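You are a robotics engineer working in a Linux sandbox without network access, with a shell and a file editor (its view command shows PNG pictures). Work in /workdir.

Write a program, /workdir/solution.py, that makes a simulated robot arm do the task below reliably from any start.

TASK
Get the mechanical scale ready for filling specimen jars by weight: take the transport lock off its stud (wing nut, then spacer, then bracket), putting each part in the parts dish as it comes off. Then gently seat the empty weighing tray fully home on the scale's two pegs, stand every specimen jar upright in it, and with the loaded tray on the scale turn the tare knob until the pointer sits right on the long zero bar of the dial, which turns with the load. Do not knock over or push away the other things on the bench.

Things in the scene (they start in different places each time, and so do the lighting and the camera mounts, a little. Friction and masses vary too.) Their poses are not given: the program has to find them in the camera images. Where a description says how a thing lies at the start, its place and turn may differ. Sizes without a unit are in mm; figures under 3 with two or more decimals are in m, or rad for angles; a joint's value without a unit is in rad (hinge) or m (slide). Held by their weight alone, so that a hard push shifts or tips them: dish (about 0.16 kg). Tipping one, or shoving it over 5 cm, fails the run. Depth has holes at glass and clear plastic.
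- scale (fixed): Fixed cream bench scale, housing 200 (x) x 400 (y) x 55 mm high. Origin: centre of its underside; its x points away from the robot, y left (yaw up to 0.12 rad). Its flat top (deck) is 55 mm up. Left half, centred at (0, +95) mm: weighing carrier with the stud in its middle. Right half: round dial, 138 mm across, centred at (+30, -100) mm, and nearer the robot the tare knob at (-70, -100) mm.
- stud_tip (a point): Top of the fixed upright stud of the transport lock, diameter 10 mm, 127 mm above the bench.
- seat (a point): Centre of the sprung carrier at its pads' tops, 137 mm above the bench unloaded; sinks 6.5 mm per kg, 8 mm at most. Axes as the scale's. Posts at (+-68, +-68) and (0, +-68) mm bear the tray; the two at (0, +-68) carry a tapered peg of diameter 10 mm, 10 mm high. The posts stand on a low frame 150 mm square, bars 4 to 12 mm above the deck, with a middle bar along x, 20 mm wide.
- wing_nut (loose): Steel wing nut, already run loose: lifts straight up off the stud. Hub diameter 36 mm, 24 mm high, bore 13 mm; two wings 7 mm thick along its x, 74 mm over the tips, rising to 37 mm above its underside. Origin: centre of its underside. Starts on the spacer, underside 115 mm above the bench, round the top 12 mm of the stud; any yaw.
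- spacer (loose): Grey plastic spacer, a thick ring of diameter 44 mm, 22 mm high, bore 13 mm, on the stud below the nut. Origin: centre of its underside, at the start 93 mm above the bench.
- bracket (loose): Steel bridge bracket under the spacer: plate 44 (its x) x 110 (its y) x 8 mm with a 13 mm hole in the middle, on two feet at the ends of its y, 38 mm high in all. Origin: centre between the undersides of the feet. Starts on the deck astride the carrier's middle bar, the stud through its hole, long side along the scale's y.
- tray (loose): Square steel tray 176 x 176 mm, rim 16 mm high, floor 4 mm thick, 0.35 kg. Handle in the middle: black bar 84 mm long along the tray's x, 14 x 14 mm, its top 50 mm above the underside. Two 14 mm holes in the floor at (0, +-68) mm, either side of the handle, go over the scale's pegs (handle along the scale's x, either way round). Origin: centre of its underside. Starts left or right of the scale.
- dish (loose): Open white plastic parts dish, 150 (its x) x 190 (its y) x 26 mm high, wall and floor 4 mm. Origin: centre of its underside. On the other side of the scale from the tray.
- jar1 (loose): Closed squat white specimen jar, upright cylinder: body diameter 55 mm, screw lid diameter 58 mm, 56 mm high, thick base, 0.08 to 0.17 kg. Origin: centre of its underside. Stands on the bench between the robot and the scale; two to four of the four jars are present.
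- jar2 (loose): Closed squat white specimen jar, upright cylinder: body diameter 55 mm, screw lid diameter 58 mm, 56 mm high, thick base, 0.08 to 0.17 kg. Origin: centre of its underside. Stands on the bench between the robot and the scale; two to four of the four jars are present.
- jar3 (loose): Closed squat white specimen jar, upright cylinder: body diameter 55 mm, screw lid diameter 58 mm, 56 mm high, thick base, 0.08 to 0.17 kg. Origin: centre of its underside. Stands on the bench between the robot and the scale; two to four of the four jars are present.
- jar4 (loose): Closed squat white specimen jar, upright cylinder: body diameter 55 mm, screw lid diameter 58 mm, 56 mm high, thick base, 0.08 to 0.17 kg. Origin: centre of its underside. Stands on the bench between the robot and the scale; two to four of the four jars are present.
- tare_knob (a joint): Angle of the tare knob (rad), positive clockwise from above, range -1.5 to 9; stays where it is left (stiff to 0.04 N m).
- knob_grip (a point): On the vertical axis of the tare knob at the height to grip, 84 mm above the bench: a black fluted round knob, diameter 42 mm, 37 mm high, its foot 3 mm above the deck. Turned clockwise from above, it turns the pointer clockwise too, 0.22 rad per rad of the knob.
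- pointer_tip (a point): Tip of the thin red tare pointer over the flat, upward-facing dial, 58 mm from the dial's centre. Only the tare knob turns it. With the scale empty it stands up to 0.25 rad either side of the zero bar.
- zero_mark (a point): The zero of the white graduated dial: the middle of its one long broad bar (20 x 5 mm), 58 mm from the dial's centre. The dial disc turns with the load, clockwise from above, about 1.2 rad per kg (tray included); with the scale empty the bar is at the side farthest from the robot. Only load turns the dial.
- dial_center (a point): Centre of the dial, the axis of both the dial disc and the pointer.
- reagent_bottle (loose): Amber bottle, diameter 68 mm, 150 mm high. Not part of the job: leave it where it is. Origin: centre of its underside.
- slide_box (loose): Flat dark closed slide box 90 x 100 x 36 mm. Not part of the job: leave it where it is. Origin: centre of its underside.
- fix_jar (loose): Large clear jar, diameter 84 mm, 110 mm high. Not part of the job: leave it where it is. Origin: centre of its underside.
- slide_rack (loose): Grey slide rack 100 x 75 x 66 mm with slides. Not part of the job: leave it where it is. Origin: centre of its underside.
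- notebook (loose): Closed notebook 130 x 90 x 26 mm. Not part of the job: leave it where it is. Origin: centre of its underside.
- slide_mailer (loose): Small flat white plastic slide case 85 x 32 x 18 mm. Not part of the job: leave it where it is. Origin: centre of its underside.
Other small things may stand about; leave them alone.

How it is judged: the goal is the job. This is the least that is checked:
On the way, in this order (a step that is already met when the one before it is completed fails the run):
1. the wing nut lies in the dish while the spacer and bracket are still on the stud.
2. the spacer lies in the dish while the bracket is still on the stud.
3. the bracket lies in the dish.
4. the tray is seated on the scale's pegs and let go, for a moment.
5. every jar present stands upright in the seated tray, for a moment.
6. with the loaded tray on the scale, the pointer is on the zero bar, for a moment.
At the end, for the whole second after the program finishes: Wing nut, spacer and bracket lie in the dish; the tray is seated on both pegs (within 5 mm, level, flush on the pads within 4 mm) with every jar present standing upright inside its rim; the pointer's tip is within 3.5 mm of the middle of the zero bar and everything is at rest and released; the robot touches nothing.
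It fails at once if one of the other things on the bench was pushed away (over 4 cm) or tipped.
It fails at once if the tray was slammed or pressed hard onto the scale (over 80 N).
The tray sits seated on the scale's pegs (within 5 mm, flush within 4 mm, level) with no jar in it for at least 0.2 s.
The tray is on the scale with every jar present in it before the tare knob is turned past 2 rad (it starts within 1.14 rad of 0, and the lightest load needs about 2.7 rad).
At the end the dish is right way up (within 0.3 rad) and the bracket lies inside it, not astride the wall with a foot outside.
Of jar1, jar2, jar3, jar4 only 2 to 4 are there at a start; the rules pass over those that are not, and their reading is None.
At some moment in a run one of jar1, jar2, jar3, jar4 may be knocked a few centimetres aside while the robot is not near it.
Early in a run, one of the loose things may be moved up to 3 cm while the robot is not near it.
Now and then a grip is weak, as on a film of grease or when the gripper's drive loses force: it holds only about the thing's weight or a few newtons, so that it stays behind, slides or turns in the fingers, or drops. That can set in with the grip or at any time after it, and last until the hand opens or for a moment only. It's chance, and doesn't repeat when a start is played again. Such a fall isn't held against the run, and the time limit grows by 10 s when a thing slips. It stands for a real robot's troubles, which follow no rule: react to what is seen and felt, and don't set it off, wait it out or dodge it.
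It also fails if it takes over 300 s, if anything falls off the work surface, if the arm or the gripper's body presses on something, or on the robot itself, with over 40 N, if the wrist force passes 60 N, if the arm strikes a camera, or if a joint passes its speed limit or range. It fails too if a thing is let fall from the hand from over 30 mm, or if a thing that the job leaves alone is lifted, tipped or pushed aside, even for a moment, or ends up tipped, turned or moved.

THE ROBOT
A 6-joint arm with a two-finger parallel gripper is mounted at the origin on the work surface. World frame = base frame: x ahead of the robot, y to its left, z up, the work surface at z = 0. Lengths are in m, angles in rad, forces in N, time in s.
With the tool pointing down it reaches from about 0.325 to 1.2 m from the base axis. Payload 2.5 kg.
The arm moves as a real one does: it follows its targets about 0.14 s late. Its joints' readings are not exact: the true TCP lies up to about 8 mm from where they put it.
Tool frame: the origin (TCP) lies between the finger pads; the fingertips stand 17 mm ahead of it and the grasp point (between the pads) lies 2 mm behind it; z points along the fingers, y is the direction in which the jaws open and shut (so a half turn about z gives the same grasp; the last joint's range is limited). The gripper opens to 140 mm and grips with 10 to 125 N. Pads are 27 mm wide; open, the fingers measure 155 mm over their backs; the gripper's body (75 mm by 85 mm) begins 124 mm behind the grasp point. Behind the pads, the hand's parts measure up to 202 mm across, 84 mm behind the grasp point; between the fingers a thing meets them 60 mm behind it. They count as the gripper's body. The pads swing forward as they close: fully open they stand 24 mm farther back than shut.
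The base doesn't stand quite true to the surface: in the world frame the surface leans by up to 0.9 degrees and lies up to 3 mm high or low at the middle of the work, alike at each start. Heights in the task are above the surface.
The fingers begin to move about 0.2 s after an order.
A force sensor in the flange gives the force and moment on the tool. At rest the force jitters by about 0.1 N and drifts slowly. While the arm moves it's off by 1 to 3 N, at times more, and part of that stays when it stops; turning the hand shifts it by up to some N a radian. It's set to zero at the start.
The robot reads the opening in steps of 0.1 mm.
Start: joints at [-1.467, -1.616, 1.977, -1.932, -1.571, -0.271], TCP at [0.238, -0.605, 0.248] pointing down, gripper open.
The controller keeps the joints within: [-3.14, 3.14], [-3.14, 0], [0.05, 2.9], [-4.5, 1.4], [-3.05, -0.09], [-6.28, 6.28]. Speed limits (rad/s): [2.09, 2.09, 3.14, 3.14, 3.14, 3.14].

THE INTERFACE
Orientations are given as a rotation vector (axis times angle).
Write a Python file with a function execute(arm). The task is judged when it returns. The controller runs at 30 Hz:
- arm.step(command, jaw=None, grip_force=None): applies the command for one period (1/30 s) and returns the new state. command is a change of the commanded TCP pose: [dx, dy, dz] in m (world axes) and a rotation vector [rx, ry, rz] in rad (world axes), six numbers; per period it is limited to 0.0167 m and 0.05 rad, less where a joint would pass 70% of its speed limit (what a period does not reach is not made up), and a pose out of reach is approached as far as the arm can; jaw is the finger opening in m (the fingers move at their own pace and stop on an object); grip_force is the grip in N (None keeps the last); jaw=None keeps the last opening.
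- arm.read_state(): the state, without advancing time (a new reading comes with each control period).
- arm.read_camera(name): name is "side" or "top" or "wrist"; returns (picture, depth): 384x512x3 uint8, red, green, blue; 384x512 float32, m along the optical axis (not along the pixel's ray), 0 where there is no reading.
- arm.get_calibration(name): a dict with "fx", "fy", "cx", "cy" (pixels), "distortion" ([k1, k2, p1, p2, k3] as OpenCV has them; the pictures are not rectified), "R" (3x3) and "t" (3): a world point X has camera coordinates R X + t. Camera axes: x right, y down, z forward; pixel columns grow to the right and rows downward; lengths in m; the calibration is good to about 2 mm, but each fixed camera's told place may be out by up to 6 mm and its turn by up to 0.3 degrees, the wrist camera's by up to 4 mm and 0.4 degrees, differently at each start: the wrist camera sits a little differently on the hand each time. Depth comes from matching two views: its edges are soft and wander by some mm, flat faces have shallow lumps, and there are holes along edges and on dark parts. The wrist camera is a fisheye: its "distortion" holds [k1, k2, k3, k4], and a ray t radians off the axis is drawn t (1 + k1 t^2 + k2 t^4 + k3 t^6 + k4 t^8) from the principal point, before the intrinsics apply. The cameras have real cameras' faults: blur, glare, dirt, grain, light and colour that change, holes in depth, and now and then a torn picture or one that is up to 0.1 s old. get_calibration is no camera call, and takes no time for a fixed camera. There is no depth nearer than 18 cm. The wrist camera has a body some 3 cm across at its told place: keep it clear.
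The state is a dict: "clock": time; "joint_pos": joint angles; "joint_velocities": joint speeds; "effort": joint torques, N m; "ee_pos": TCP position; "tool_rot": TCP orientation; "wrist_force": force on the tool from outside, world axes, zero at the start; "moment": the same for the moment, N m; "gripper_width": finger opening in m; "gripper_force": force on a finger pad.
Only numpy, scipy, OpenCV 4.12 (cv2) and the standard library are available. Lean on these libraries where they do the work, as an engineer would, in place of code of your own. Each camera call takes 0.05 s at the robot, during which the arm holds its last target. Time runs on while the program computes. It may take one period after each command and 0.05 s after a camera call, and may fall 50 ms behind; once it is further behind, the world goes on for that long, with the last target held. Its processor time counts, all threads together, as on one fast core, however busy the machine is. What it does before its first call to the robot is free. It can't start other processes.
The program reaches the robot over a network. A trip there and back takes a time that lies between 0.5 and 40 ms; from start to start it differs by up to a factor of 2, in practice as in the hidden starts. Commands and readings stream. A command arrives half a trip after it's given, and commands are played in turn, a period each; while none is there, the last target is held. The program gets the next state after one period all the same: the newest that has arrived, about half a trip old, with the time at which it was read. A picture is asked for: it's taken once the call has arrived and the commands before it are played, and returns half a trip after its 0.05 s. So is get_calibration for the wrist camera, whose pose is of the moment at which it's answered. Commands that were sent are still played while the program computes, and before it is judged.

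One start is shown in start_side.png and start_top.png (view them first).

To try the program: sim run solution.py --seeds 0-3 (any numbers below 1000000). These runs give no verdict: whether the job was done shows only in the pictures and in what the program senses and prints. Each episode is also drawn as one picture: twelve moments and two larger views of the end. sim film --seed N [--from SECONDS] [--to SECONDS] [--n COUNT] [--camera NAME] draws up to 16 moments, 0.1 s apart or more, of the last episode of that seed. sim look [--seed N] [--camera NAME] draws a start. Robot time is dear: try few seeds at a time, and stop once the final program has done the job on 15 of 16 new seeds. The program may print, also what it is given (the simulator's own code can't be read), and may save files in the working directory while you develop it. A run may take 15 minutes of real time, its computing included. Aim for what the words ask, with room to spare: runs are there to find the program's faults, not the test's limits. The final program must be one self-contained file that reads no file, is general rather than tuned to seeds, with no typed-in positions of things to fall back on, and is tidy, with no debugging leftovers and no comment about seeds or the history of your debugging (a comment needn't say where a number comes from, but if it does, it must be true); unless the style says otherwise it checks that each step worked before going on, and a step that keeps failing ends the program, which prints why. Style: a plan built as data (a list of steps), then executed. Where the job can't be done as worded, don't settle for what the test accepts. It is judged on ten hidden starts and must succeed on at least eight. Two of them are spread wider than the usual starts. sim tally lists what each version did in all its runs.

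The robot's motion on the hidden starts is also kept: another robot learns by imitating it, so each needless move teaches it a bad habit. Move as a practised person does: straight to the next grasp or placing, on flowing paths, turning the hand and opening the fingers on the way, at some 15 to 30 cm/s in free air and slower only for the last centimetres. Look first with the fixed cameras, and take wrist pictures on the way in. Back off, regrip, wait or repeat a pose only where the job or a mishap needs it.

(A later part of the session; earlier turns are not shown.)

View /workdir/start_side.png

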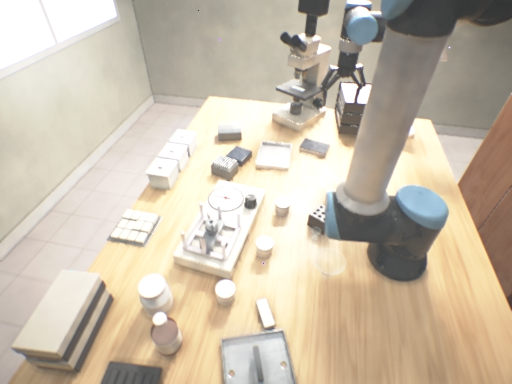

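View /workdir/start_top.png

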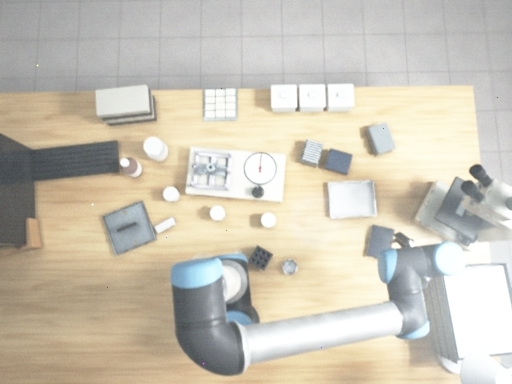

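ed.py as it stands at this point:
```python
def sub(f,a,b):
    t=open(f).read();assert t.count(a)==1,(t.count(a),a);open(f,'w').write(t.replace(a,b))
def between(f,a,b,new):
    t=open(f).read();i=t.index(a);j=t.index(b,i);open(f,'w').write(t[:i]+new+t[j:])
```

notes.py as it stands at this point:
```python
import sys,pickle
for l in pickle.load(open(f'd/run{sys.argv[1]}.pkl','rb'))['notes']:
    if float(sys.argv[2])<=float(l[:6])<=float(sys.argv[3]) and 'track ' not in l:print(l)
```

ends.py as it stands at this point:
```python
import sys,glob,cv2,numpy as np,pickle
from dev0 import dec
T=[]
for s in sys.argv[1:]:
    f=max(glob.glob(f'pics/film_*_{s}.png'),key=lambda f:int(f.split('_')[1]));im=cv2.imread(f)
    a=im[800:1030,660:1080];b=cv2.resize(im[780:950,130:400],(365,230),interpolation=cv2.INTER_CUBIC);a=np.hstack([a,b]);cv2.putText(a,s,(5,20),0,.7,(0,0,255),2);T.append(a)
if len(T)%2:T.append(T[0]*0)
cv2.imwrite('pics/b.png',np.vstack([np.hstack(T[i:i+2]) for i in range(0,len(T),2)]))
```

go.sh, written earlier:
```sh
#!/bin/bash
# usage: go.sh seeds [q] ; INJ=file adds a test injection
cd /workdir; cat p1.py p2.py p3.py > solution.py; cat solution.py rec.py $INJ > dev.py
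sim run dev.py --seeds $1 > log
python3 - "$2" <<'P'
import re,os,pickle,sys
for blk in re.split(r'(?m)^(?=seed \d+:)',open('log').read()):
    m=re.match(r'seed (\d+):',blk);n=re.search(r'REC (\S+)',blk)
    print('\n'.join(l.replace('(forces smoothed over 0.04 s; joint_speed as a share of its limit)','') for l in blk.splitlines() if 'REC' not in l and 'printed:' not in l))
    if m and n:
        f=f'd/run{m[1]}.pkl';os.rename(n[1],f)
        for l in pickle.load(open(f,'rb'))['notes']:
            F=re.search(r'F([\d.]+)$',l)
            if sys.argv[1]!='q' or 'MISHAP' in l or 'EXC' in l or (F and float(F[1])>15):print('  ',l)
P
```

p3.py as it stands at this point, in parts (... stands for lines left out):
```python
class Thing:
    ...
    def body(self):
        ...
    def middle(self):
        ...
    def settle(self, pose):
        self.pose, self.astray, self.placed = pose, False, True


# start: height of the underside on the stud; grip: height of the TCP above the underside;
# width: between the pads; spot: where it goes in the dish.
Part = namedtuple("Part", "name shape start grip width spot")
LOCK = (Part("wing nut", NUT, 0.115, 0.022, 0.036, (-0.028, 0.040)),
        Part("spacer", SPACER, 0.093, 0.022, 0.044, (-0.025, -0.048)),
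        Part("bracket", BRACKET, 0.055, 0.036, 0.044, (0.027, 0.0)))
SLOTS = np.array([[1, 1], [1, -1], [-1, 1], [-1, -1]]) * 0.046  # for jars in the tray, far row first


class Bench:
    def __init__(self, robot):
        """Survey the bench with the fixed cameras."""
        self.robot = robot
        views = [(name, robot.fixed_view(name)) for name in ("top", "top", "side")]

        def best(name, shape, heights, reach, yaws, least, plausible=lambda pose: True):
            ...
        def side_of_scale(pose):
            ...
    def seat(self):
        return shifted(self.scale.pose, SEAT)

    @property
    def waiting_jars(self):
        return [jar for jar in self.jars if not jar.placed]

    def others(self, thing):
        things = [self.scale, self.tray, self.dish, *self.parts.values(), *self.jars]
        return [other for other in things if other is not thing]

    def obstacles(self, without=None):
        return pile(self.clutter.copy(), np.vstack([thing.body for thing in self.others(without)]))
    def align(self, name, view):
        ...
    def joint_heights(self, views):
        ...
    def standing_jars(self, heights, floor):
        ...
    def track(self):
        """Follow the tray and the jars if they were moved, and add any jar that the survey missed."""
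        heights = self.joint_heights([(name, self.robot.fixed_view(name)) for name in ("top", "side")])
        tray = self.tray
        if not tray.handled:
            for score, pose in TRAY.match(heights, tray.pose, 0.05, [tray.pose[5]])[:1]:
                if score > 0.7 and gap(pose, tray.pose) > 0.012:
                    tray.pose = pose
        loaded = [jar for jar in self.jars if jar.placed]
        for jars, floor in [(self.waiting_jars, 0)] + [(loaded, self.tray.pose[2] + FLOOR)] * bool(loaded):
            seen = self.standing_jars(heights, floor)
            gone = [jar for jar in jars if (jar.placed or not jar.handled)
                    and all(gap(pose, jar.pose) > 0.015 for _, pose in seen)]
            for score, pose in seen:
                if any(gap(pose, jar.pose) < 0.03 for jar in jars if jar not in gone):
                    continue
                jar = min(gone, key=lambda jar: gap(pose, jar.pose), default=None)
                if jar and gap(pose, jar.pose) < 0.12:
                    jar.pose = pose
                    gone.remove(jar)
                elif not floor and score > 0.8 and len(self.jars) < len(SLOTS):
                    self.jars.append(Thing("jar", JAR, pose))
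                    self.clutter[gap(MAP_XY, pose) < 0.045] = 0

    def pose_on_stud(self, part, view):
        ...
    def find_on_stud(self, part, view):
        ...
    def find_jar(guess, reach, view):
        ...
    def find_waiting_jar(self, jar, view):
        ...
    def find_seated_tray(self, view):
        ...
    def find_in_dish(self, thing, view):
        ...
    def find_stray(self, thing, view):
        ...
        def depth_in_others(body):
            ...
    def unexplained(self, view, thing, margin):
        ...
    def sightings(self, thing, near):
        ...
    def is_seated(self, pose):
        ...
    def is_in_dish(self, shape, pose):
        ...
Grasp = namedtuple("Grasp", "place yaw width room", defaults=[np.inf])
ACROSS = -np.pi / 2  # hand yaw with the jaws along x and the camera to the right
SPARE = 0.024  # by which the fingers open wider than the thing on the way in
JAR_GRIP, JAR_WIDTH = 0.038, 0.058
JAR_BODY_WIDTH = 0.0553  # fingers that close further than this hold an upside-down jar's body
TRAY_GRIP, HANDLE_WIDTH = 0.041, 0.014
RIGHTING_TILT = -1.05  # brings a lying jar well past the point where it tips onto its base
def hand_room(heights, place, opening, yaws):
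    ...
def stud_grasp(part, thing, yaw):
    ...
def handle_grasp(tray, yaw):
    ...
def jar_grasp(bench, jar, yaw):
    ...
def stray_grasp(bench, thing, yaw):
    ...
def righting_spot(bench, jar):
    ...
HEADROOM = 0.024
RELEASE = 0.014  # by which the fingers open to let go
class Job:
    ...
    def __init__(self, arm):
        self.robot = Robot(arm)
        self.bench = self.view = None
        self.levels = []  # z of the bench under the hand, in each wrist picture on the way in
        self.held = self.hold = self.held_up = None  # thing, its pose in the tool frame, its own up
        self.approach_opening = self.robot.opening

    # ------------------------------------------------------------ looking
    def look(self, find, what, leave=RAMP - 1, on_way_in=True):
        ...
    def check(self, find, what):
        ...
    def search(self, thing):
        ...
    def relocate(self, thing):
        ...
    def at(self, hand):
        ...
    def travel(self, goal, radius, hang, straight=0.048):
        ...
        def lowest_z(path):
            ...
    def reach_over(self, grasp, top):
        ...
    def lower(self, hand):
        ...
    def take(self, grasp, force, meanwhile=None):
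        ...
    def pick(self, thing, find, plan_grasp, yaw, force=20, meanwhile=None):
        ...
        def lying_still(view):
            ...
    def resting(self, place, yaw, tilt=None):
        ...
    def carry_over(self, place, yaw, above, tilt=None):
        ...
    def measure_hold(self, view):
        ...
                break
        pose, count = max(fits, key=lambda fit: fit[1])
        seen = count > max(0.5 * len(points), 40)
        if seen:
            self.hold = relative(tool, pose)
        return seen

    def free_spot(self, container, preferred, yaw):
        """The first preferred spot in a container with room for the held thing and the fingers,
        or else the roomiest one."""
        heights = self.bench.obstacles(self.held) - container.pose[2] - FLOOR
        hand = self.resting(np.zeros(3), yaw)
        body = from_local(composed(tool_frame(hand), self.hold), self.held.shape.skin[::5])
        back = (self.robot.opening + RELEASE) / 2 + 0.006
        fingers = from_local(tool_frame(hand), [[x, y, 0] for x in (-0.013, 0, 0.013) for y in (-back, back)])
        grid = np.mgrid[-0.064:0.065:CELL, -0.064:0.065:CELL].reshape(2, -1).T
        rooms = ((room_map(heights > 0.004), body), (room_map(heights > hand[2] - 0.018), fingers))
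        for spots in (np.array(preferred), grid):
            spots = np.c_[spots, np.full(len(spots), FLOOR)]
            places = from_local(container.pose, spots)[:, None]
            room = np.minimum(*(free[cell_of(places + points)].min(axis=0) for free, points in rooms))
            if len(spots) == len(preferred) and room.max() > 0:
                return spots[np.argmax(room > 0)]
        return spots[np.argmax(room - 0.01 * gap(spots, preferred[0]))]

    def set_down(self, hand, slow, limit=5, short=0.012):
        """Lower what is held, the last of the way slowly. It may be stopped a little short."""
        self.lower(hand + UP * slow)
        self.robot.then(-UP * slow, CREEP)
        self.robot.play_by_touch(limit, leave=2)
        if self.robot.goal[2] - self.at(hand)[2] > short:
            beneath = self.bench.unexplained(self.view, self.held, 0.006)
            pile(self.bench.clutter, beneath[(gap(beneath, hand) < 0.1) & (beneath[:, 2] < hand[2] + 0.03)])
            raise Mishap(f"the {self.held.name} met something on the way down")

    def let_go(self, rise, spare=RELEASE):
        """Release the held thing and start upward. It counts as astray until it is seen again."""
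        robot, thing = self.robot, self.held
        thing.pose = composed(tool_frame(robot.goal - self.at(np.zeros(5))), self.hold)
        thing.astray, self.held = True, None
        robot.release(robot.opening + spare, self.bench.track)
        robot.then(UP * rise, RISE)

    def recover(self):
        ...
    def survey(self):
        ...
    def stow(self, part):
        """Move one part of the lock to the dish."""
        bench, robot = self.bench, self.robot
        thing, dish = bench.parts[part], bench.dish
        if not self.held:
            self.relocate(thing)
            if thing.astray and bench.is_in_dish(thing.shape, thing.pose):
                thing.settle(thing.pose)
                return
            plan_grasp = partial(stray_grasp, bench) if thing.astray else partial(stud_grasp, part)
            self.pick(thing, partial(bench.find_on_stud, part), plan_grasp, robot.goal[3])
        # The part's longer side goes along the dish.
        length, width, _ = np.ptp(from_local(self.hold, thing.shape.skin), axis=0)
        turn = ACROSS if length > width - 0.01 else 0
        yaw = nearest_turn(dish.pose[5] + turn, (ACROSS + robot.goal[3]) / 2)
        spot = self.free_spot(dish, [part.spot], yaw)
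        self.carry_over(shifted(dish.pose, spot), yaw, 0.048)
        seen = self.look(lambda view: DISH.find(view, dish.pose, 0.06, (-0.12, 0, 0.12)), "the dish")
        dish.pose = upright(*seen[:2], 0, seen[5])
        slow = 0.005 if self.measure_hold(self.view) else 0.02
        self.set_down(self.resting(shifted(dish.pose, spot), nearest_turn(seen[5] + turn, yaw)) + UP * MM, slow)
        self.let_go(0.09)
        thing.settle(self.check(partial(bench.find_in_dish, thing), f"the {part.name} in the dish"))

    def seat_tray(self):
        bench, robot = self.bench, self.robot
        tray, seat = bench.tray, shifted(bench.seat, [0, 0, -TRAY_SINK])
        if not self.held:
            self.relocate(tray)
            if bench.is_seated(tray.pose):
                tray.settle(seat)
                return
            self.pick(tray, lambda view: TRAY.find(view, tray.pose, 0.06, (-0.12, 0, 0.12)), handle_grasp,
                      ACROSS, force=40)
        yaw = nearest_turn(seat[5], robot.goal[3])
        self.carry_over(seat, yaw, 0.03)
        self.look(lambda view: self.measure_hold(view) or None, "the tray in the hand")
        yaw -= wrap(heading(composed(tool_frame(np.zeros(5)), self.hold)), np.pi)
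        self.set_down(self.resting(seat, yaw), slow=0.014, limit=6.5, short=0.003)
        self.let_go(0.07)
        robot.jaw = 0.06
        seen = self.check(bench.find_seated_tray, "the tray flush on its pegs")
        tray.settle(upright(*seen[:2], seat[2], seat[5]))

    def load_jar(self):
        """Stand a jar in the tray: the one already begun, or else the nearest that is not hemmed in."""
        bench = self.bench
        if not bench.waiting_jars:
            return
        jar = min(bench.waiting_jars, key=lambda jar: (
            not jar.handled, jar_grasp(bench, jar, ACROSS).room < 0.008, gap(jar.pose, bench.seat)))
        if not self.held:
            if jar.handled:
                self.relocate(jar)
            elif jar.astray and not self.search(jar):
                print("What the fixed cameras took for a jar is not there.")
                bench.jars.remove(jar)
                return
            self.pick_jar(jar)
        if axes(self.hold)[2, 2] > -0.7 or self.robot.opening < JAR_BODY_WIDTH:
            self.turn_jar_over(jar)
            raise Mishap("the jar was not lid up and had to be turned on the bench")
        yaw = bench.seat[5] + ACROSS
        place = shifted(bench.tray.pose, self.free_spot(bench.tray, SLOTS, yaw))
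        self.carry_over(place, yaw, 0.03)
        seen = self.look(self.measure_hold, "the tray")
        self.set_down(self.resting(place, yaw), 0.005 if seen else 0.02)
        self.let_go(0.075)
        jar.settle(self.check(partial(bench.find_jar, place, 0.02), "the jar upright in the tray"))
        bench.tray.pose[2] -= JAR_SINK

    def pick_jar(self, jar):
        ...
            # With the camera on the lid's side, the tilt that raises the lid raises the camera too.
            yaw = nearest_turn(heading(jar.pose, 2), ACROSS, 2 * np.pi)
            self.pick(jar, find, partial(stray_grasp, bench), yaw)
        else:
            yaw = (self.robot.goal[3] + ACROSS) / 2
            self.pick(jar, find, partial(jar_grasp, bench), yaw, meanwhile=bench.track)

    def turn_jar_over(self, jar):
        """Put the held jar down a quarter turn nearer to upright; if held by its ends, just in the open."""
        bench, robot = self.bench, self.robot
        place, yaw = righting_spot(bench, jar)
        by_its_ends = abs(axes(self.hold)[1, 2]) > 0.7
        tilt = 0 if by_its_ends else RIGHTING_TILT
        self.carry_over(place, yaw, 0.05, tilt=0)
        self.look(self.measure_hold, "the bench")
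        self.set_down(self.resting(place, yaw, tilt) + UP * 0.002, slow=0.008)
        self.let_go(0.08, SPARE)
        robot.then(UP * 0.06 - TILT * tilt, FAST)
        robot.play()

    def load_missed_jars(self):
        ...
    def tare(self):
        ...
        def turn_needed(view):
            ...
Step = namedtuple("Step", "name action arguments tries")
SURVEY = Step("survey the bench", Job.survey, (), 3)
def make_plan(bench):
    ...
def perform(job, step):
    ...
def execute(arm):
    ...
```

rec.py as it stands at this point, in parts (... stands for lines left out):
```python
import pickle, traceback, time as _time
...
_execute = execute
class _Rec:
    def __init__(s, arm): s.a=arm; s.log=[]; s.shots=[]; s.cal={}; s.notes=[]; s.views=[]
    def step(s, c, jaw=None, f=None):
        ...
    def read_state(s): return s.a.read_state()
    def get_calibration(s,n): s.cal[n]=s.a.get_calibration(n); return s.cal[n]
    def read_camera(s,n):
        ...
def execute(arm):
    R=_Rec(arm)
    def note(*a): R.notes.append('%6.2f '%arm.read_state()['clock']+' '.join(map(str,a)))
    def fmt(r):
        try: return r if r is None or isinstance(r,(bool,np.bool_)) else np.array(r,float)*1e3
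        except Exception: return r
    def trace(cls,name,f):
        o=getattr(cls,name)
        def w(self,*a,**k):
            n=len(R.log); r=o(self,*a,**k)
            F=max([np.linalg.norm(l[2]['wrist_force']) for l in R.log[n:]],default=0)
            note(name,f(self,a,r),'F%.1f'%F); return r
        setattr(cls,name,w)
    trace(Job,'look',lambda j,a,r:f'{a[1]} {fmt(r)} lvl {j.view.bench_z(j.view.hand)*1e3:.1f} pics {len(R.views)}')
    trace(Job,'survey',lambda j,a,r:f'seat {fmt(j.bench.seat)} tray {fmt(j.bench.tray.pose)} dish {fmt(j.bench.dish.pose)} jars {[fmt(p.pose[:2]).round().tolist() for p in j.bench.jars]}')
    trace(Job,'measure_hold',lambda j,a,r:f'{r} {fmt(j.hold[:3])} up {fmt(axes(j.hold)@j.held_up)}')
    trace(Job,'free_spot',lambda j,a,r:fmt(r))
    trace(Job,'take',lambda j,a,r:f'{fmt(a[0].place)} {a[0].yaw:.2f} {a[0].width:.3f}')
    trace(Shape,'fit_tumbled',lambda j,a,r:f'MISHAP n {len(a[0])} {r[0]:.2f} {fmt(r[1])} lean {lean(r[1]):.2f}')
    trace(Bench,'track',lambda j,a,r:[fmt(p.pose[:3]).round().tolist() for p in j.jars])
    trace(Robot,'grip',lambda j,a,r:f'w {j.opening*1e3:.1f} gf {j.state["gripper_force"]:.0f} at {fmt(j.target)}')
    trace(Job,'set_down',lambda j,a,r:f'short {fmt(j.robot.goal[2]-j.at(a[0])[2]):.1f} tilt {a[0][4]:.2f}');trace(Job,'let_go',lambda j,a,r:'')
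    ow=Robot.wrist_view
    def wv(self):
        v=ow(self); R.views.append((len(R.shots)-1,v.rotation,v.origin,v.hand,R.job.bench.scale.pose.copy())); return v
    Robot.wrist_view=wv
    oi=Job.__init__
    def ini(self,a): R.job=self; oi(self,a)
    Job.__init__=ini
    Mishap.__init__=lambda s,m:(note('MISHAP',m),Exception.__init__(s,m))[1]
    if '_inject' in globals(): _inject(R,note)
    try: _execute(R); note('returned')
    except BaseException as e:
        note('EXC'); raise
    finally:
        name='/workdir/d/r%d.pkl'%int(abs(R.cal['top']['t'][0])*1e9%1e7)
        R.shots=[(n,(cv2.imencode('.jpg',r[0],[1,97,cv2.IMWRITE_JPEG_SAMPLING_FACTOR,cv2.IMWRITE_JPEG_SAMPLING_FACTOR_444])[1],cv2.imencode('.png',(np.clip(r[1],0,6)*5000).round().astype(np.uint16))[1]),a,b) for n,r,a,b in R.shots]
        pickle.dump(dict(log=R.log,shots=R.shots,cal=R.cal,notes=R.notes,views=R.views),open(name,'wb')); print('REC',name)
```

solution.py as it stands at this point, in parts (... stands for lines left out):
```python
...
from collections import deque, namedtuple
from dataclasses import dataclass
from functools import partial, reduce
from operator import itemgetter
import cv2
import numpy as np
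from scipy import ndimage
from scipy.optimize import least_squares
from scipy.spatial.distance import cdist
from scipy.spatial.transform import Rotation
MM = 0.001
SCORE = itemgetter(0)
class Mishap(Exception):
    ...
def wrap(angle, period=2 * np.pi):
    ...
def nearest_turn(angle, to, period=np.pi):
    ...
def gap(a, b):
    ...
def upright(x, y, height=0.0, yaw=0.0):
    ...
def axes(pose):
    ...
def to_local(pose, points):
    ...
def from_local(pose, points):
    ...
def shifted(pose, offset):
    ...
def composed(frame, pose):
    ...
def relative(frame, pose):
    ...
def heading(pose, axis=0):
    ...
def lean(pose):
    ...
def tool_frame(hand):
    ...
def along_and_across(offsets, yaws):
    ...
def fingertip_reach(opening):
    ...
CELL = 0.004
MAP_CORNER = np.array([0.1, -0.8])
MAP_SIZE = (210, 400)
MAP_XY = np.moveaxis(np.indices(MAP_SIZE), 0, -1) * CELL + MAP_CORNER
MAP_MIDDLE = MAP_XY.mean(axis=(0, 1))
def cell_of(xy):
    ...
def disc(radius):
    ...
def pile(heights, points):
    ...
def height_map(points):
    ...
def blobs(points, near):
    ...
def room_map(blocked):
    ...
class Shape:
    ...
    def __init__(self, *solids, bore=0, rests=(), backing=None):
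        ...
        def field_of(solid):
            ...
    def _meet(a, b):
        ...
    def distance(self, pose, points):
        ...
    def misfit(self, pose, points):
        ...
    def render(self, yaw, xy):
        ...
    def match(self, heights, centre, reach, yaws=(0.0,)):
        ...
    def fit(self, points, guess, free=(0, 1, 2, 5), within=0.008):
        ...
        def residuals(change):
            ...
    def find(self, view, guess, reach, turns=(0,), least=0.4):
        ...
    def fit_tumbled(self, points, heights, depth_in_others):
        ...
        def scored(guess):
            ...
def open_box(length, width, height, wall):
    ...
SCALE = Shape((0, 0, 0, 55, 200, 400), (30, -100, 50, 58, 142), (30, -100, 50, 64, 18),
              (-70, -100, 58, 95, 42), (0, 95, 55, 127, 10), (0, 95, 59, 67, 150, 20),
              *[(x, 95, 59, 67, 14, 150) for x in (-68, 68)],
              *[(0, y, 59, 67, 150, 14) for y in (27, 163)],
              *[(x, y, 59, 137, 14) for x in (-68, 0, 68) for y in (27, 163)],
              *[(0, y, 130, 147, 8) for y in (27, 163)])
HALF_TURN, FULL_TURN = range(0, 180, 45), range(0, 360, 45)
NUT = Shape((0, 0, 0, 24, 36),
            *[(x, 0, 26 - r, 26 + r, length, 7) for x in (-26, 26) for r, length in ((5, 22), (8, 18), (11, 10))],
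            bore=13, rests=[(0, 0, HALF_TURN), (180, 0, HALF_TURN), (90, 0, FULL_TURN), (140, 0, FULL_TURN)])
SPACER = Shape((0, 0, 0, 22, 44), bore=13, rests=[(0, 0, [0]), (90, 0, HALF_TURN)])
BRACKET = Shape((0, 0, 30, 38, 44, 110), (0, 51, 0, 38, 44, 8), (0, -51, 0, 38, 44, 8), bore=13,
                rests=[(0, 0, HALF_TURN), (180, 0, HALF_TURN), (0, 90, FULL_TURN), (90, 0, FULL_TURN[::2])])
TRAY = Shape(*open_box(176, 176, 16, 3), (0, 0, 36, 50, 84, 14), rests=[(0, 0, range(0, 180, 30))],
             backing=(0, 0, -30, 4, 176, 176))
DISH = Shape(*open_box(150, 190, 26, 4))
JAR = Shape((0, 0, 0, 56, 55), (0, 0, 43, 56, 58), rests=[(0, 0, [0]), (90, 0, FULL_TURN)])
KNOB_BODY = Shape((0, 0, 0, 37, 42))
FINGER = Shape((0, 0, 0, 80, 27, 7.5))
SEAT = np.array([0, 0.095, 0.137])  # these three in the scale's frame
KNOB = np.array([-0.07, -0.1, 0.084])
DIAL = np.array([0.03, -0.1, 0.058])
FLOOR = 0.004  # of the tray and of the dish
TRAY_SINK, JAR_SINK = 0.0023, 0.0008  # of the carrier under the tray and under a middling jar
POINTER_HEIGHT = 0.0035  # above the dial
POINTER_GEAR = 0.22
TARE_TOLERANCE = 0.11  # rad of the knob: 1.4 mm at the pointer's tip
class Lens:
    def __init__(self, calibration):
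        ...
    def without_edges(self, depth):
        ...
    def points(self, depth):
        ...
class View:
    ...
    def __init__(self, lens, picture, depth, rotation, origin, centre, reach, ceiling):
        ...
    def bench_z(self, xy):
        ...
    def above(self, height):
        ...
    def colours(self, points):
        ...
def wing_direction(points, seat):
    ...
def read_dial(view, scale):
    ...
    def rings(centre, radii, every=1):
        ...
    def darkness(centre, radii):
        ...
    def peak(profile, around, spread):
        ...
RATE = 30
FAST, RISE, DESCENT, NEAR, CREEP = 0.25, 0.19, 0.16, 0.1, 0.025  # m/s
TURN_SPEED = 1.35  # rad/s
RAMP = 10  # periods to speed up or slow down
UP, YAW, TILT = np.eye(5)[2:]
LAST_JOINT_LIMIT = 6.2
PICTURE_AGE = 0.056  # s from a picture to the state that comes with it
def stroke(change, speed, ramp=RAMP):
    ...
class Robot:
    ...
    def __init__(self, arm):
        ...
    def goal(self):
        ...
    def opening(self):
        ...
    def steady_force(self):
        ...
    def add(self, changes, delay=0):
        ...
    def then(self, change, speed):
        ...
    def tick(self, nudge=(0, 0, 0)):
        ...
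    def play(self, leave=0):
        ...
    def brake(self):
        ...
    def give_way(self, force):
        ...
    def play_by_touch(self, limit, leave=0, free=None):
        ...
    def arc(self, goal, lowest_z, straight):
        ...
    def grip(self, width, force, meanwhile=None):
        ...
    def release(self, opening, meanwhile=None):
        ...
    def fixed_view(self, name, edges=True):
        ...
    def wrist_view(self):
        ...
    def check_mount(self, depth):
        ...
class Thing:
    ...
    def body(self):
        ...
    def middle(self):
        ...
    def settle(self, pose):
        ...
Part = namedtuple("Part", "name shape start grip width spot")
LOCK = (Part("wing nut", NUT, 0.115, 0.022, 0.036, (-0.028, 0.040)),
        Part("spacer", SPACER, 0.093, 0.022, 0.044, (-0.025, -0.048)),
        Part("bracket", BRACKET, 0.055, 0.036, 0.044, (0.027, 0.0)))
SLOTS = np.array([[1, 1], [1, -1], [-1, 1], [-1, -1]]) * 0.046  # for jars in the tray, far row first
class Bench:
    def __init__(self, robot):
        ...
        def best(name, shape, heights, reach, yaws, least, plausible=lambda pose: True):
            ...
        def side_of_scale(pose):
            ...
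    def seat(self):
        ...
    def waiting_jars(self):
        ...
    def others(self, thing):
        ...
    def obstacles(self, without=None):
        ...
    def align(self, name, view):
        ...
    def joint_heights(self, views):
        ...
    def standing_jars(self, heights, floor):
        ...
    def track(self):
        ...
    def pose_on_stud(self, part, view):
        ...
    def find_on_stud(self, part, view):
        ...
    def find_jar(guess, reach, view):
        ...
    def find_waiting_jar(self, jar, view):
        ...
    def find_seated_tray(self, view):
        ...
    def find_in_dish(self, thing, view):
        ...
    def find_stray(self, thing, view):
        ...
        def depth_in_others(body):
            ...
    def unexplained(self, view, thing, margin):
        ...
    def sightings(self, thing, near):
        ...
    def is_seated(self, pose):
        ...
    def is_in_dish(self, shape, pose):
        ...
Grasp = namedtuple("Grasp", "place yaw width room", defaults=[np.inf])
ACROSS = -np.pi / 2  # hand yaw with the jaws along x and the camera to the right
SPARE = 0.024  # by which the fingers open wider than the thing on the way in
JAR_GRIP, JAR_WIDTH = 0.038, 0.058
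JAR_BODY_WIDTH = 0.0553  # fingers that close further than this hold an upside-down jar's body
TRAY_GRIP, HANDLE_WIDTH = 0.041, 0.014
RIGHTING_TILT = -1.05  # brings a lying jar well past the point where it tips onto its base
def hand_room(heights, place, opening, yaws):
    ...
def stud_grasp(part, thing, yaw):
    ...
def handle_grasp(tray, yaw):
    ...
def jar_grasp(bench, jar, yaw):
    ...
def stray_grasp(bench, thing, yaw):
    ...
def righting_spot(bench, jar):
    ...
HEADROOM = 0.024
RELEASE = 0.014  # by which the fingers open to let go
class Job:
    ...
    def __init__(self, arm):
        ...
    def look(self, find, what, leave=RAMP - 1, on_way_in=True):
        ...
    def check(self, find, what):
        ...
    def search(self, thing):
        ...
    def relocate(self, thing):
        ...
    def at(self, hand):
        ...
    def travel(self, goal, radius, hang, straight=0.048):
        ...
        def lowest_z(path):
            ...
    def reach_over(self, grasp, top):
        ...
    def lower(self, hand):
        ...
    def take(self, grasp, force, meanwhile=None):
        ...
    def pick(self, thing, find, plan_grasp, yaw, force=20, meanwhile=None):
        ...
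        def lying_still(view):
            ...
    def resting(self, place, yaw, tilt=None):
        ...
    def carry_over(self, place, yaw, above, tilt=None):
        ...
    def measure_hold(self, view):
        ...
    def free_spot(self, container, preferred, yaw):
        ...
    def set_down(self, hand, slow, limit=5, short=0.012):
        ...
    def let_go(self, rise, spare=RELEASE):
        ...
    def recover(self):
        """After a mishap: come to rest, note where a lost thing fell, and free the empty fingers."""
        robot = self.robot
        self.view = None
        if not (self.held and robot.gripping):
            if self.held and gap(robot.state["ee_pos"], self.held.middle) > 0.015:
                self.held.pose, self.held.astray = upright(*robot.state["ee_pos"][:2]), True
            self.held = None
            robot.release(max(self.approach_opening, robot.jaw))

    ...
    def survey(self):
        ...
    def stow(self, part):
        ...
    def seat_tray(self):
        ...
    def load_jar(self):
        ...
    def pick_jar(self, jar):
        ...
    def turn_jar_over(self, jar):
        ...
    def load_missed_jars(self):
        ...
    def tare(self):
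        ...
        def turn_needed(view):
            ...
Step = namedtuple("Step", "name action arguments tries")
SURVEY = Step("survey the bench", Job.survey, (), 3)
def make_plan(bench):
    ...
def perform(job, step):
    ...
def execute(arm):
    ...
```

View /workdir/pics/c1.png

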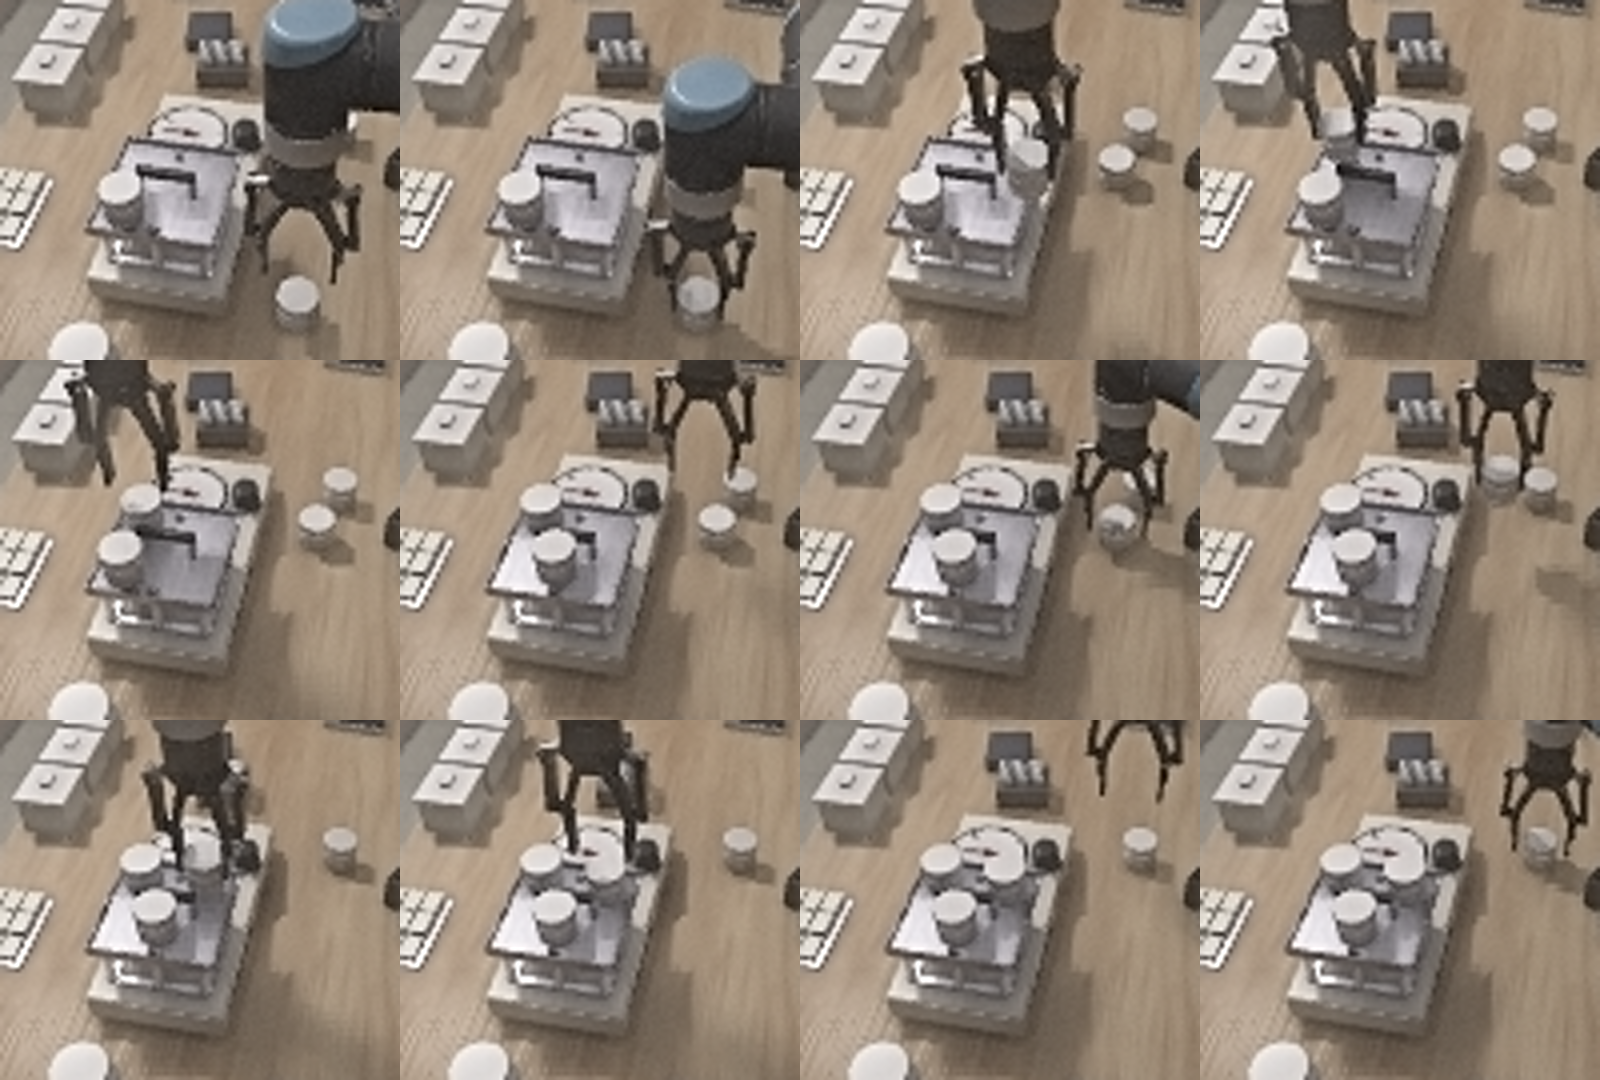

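```bash
cd /workdir; python3 - <<'E'
from ed import *
sub('p3.py',"for jar in jars if jar not in gone):","for jar in self.jars if jar not in gone):")
sub('p3.py',"    def others(self",'''    @property
    def slots(self):
        return [shifted(self.tray.pose, [*slot, FLOOR]) for slot in SLOTS]

    @property
    def free_slots(self):
        return [slot for slot in self.slots
                if all(gap(slot, jar.pose) > SLOT_ROOM for jar in self.jars if jar.placed)]

    def next_jar(self):
        """A jar that was knocked aside in the tray and takes up room that is needed; else the jar
        already begun; else the nearest that is not hemmed in."""
        if len(self.free_slots) < len(self.waiting_jars):
            loaded = (jar for jar in self.jars if jar.placed)
            max(loaded, key=lambda jar: gap(self.slots, jar.pose).min()).placed = False
        return min(self.waiting_jars, key=lambda jar: (
            not jar.handled, jar_grasp(self, jar, ACROSS).room < 0.008, gap(jar.pose, self.seat)))

    def others(self''')
sub('p3.py',"far row first\n","far row first\nSLOT_ROOM = 0.076  # from a slot to the middle of any other jar, for the fingers to fit between\n")
between('p3.py','        """Stand a jar in the tray: the one',"        if not self.held:\n            if jar.handled",'''        """Stand the next jar in the tray."""
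        bench = self.bench
        if not bench.waiting_jars:
            return
        if self.held:
            bench.track()
        jar = self.held or bench.next_jar()
''')
sub('p3.py','''        yaw = bench.seat[5] + ACROSS
        place = shifted(bench.tray.pose, self.free_spot(bench.tray, SLOTS, yaw))
''','''        if not bench.free_slots:
            self.put_back(jar)
            raise Mishap("a jar knocked aside in the tray has to be moved first")
        place, yaw = bench.free_slots[0], bench.seat[5] + ACROSS
''')
sub('p3.py',"    def turn_jar_over",'''    def put_back(self, jar):
        yaw = self.robot.goal[3]
        if gap(self.robot.goal, jar.pose) > 0.005:
            yaw = jar_grasp(self.bench, jar, yaw).yaw
            self.carry_over(jar.pose, yaw, 0.03)
        self.look(self.measure_hold, "the bench", leave=0)
        self.set_down(self.resting(jar.pose, yaw) + UP * MM, slow=0.008)
        self.let_go(0.075)
        jar.astray = jar.handled = False

    def turn_jar_over''')
between('p3.py',"    def free_spot","        hand = self.resting(np.zeros(3)",'''    def spot_in_dish(self, usual, yaw):
        """The usual spot if it has room for the held part and the fingers, or else the roomiest one."""
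        heights = self.bench.obstacles(self.held) - FLOOR
''')
between('p3.py',"        rooms = ((room_map","    def set_down",'''        spots = np.c_[np.vstack([usual, grid]), np.full(len(grid) + 1, FLOOR)]
        places = from_local(self.bench.dish.pose, spots)[:, None]
        room = np.minimum(room_map(heights > 0.004)[cell_of(places + body)].min(axis=0),
                          room_map(heights > hand[2] - 0.018)[cell_of(places + fingers)].min(axis=0))
        return spots[0 if room[0] > 0 else np.argmax(room - 0.01 * gap(spots, usual))]

''')
sub('p3.py',"self.free_spot(dish, [part.spot], yaw)","self.spot_in_dish(part.spot, yaw)")
sub('rec.py',"'free_spot'","'spot_in_dish'")
between('p3.py','        """Lower what is held, the last',"            beneath =",'''        """Lower what is held, the last of the way slowly. It may be stopped a little short; if it is
        stopped higher up, the next try is slow from there on."""
        slow += self.blocked_at
        self.lower(hand + UP * slow)
        self.robot.then(-UP * slow, CREEP)
        self.robot.play_by_touch(limit, leave=2)
        left = self.robot.goal[2] - self.at(hand)[2]
        if left > short:
            self.blocked_at = left
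''')
sub('p3.py',"        self.approach_opening = self.robot.opening\n","        self.approach_opening = self.robot.opening\n        self.blocked_at = 0.0  # how far short the held thing was stopped on its last way down\n")
sub('p3.py',"thing.astray, self.held = True, None","thing.astray, self.held, self.blocked_at = True, None, 0.0")
sub('p3.py',"            if thing.astray and bench.is_in_dish(thing.shape, thing.pose):\n",'''            # A part that fell into the dish may stay, unless it lies in the half that the bracket needs.
            out_of_way = part is LOCK[-1] or to_local(dish.pose, thing.body)[:, 0].max() < 0.005
            if out_of_way and bench.is_in_dish(thing.shape, thing.pose):
''')
E
./go.sh 2009 q; python3 notes.py 2009 46 200 | grep -E 'upright|grip|returned'; cat > inj4.py <<'E'

def _inject(R,note):
    # stand the first jar mid-row, and keep that from the program until it grips the last jar
    o=Job.set_down;S=Thing.settle;T=Bench.track;n=[0];P=Bench.free_slots.fget
    def fs(b):
        r=P(b)
        return [shifted(b.tray.pose,[.022,.04,FLOOR])]+r[1:] if not any(j.placed for j in b.jars) else r
    Bench.free_slots=property(fs)
    def settle(t,p):
        if t.name=='jar':
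            n[0]+=1
            if n[0]==1:p=R.job.bench.slots[0]
        S(t,p)
    Thing.settle=settle
    globals()['SLOTS'][:]=SLOTS[[0,1,3,2]]
    Bench.track=lambda b:T(b) if n[0]==0 or n[0]>=3 else None
E
INJ=inj4.py ./go.sh 2003 q;python3 notes.py 2003 52 200 | grep -E 'upright|grip|returned|set_d'
```

```text

seed 2009: ran (79.9 s, 0.77 s of it while the program computed)
  peaks : {'wrist_N': 6.76, 'joint_speed': 0.42}
    stand jar 1 in the tray, try 1: it slipped out of the fingers
    stand jar 4 in the tray, try 1: it slipped out of the fingers
    The scale is unlocked, loaded with 4 jars and tared.
1 run
    37.67 MISHAP it slipped out of the fingers
    58.97 MISHAP it slipped out of the fingers
 46.09 grip w 57.0 gf 20 at [  421.6   183.4    44.8 -1577.      0. ] F8.0
 49.94 look the jar upright in the tray [665.5  55.3 136.5   0.    0.    0. ] lvl 7.6 pics 20 F3.0
 52.72 grip w 57.0 gf 20 at [  425.9   -80.6    46.8 -1577.      0. ] F9.6
 56.17 look the jar upright in the tray [573.2  56.6 135.7   0.    0.    0. ] lvl 8.0 pics 23 F1.8
 58.40 grip w 56.8 gf 24 at [  622.1   135.6   181.7 -1577.      0. ] F5.8
 60.91 grip w 56.8 gf 23 at [  621.6   137.2   181.3 -1574.7     0. ] F7.8
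 63.72 look the jar upright in the tray [666.6 147.2 136.    0.    0.    0. ] lvl 7.2 pics 28 F2.8
 67.09 grip w 57.0 gf 20 at [  395.7  -179.4    47.2 -1577.      0. ] F8.8
 70.93 look the jar upright in the tray [574.6 148.5 135.1   0.    0.    0. ] lvl 7.8 pics 31 F2.3
 73.53 grip w 40.8 gf 18 at [  546.6   -94.1    92.5 -1619.5     0. ] F6.9
 78.25 returned

seed 2003: ran (83.88 s, 0.68 s of it while the program computed)
  peaks : {'wrist_N': 13.15, 'joint_speed': 0.53}
    stand jar 4 in the tray, try 1: a jar knocked aside in the tray has to be moved first
    The scale is unlocked, loaded with 4 jars and tared.
1 run
    58.80 MISHAP a jar knocked aside in the tray has to be moved first
 53.23 set_down short 0.0 tilt -0.00 F1.9
 53.98 look the jar upright in the tray [571.3  65.8 135.9   0.    0.    0. ] lvl 4.3 pics 22 F2.8
 57.27 grip w 57.1 gf 20 at [  402.8  -304.1    42.5 -1508.7     0. ] F9.2
 58.52 set_down short 0.0 tilt 0.00 F2.2
 63.33 grip w 56.9 gf 23 at [  628.4   159.3   178.  -1539.8     0. ] F5.6
 65.18 set_down short 0.0 tilt -0.00 F2.4
 65.97 look the jar upright in the tray [651.  168.6 135.6   0.    0.    0. ] lvl 3.9 pics 27 F2.6
 69.78 grip w 57.0 gf 20 at [  402.2  -304.3    43.7 -1508.7     0. ] F13.2
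 73.26 set_down short 0.0 tilt 0.00 F2.9
 74.06 look the jar upright in the tray [559.4 156.8 134.8   0.    0.    0. ] lvl 4.6 pics 30 F2.6
 76.64 grip w 40.9 gf 18 at [ 564.1  -86.8   88.1 -196.     0. ] F10.3
 82.28 returned
```

```bash
cd /workdir; python3 - <<'E'
from ed import *
sub('p3.py',"            self.held = None\n            robot.release","            self.held, self.blocked_at = None, 0.0\n            robot.release")
E
cat p1.py p2.py p3.py > solution.py; python3 - <<'E'
import re
t=open('/workdir/solution.py').read()
for n in set(re.findall(r'def (\w+)',t)+re.findall(r'(?m)^([A-Z_]+) =',t)):
    if len(re.findall(r'\b'+n+r'\b',t))<2:print('unused',n)
print(re.findall(r'seed|open\(|pickle',t))
E
sim run solution.py --seeds 3000-3015 | grep -v drawn | sed 's/(forces smoothed.*limit)//' | grep -v printed:; python3 ends.py $(seq 3000 3015); sim tally | tail -3
```

View /workdir/pics/b.png

```text
unused execute
[]
seed 3000: ran (73.06 s, 0.37 s of it while the program computed)
  peaks : {'wrist_N': 10.36, 'joint_speed': 0.54}
    put the spacer in the dish, try 1: it slipped out of the fingers
    The scale is unlocked, loaded with 4 jars and tared.
seed 3001: ran (55.45 s, 0.39 s of it while the program computed)
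  peaks : {'wrist_N': 11.21, 'joint_speed': 0.42}
    The scale is unlocked, loaded with 2 jars and tared.
seed 3002: ran (72.19 s, 0.88 s of it while the program computed)
  peaks : {'wrist_N': 22.44, 'joint_speed': 0.43}
    stand jar 4 in the tray, try 1: it slipped out of the fingers
    The scale is unlocked, loaded with 4 jars and tared.
seed 3003: ran (61.83 s, 0.55 s of it while the program computed)
  peaks : {'wrist_N': 16.65, 'joint_speed': 0.43}
    The scale is unlocked, loaded with 3 jars and tared.
seed 3004: ran (66.31 s, 0.44 s of it while the program computed)
  peaks : {'wrist_N': 10.72, 'joint_speed': 0.42}
    The scale is unlocked, loaded with 4 jars and tared.
seed 3005: ran (60.27 s, 0.37 s of it while the program computed)
  peaks : {'wrist_N': 12.57, 'joint_speed': 0.48}
    put the bracket in the dish, try 1: it slipped out of the fingers
    The scale is unlocked, loaded with 2 jars and tared.
seed 3006: ran (67.22 s, 0.38 s of it while the program computed)
  peaks : {'wrist_N': 13.64, 'joint_speed': 0.56}
    The scale is unlocked, loaded with 3 jars and tared.
seed 3007: ran (54.91 s, 0.38 s of it while the program computed)
  peaks : {'wrist_N': 8.72, 'joint_speed': 0.43}
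    The scale is unlocked, loaded with 2 jars and tared.
seed 3008: ran (67.76 s, 0.39 s of it while the program computed)
  peaks : {'wrist_N': 14.27, 'joint_speed': 0.42}
    The scale is unlocked, loaded with 3 jars and tared.
seed 3009: ran (63.95 s, 0.4 s of it while the program computed)
  peaks : {'wrist_N': 8.11, 'joint_speed': 0.42}
    The scale is unlocked, loaded with 3 jars and tared.
seed 3010: ran (64.73 s, 0.4 s of it while the program computed)
  peaks : {'wrist_N': 15.25, 'joint_speed': 0.43}
    The scale is unlocked, loaded with 3 jars and tared.
seed 3011: ran (58.78 s, 0.41 s of it while the program computed)
  peaks : {'wrist_N': 12.59, 'joint_speed': 0.43}
    The scale is unlocked, loaded with 2 jars and tared.
seed 3012: ran (67.56 s, 0.36 s of it while the program computed)
  peaks : {'wrist_N': 8.82, 'joint_speed': 0.43}
    The scale is unlocked, loaded with 4 jars and tared.
seed 3013: ran (58.52 s, 0.38 s of it while the program computed)
  peaks : {'wrist_N': 10.06, 'joint_speed': 0.43}
    The scale is unlocked, loaded with 2 jars and tared.
seed 3014: ran (65.3 s, 0.42 s of it while the program computed)
  peaks : {'wrist_N': 11.57, 'joint_speed': 0.43}
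    The scale is unlocked, loaded with 3 jars and tared.
seed 3015: ran (74.33 s, 0.38 s of it while the program computed)
  peaks : {'wrist_N': 11.99, 'joint_speed': 0.43}
    The scale is unlocked, loaded with 4 jars and tared.
16 run
version 18, dev.py: 1 runs, on seeds 2009; peak wrist force 7 N, highest fall 1 mm, largest shift of a thing to be left alone 0 mm
version 19, dev.py: 1 runs, on seeds 2003; peak wrist force 13 N, highest fall 0 mm, largest shift of a thing to be left alone 0 mm
version 20, solution.py as it stands: 16 runs, on seeds 3000-3015; peak wrist force 22 N, highest fall 8 mm, largest shift of a thing to be left alone 0 mm
```

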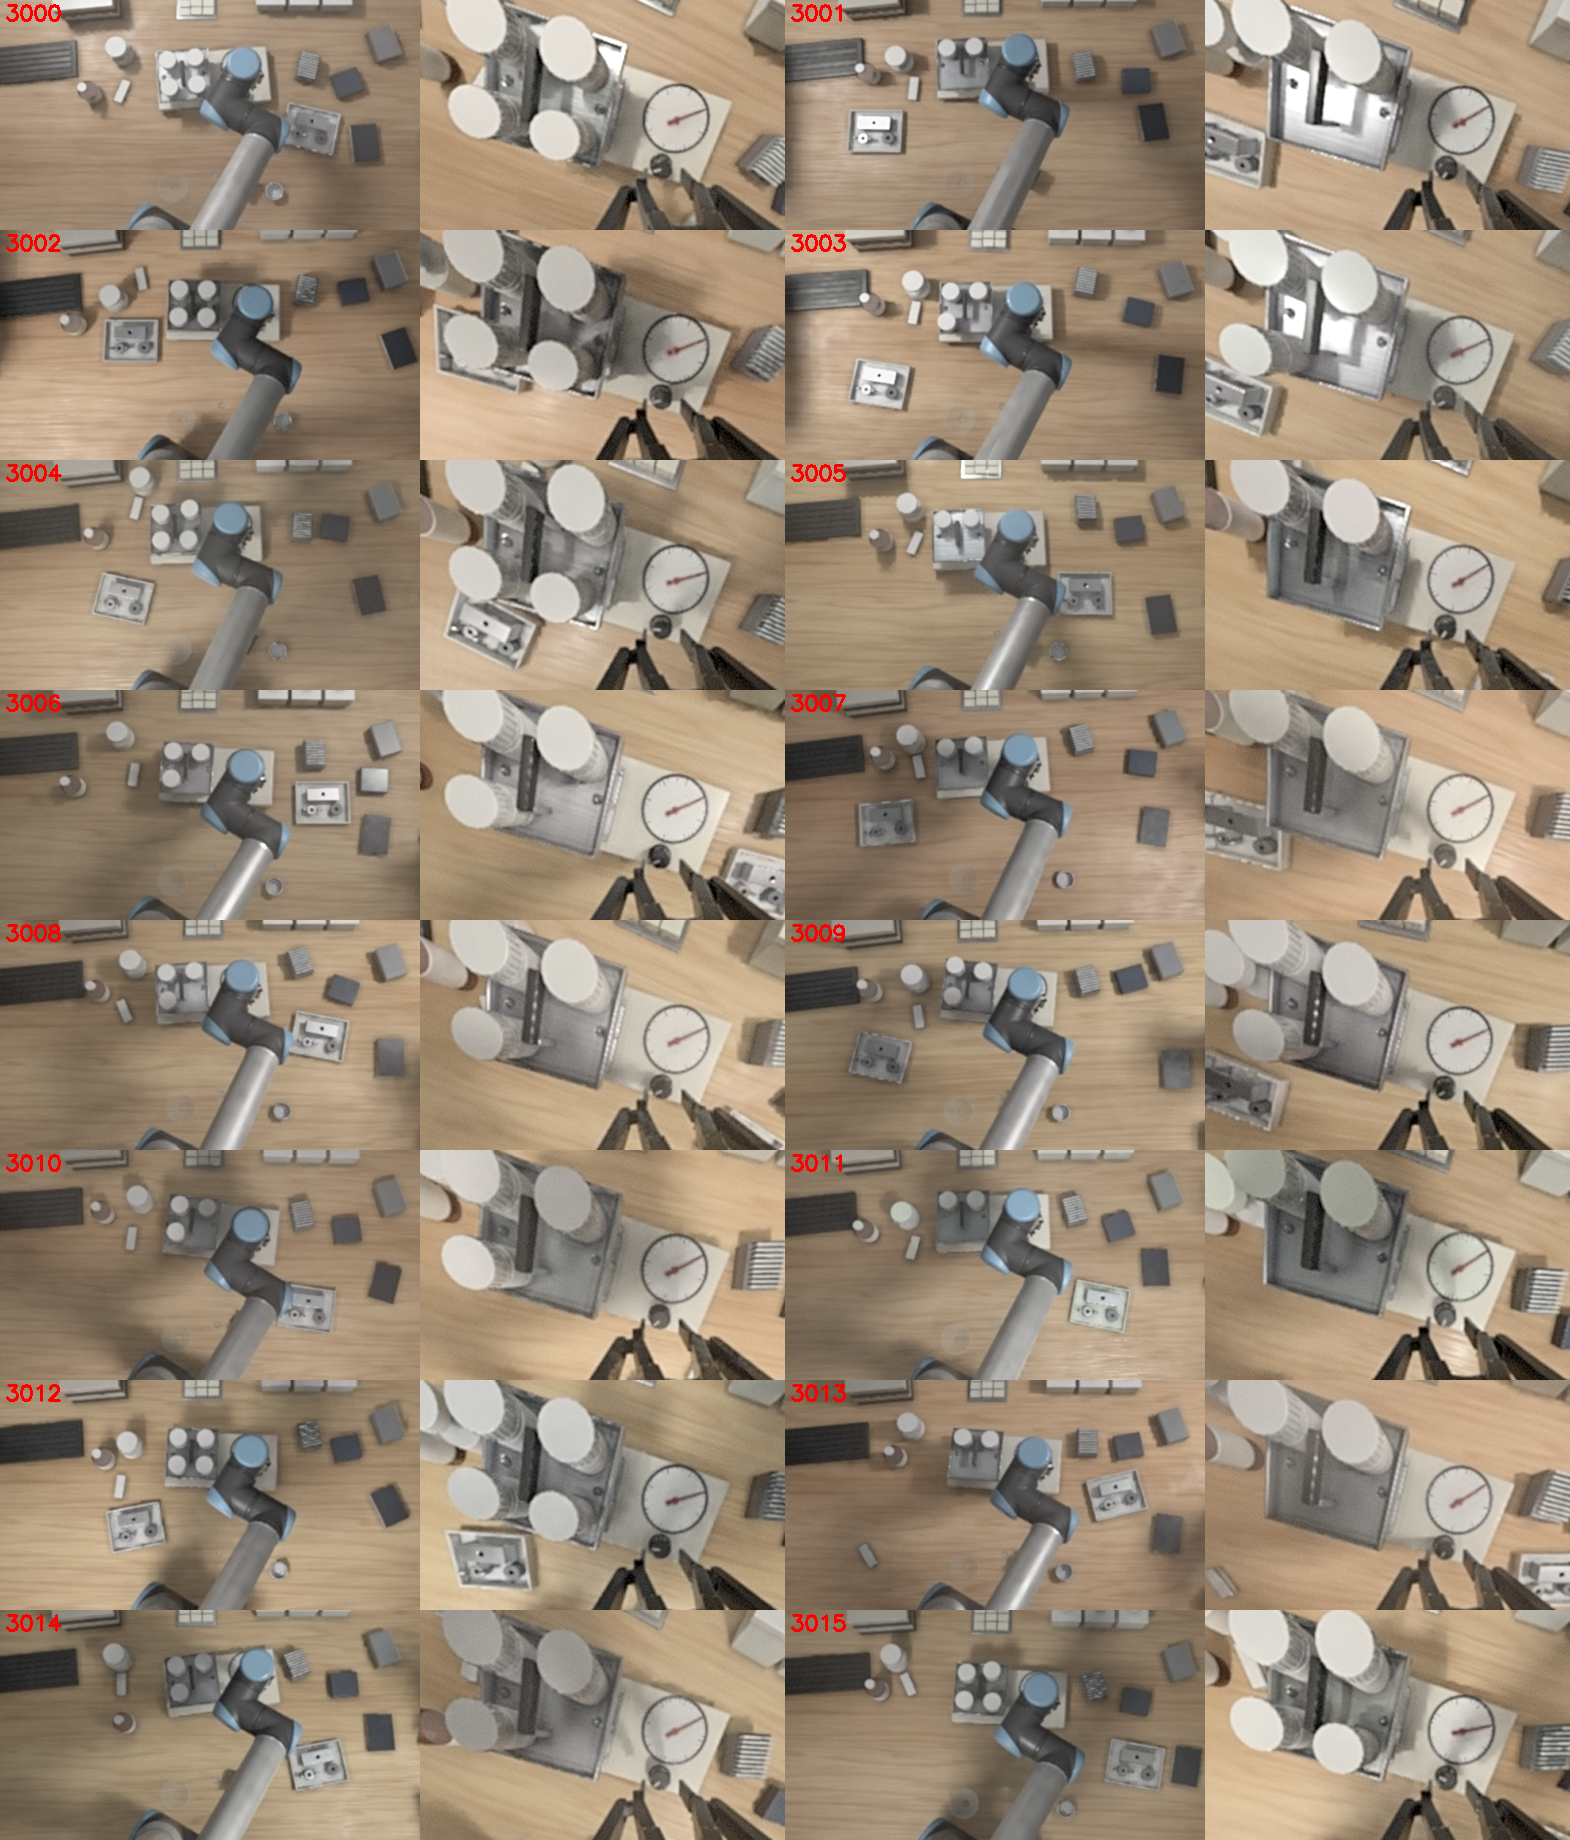

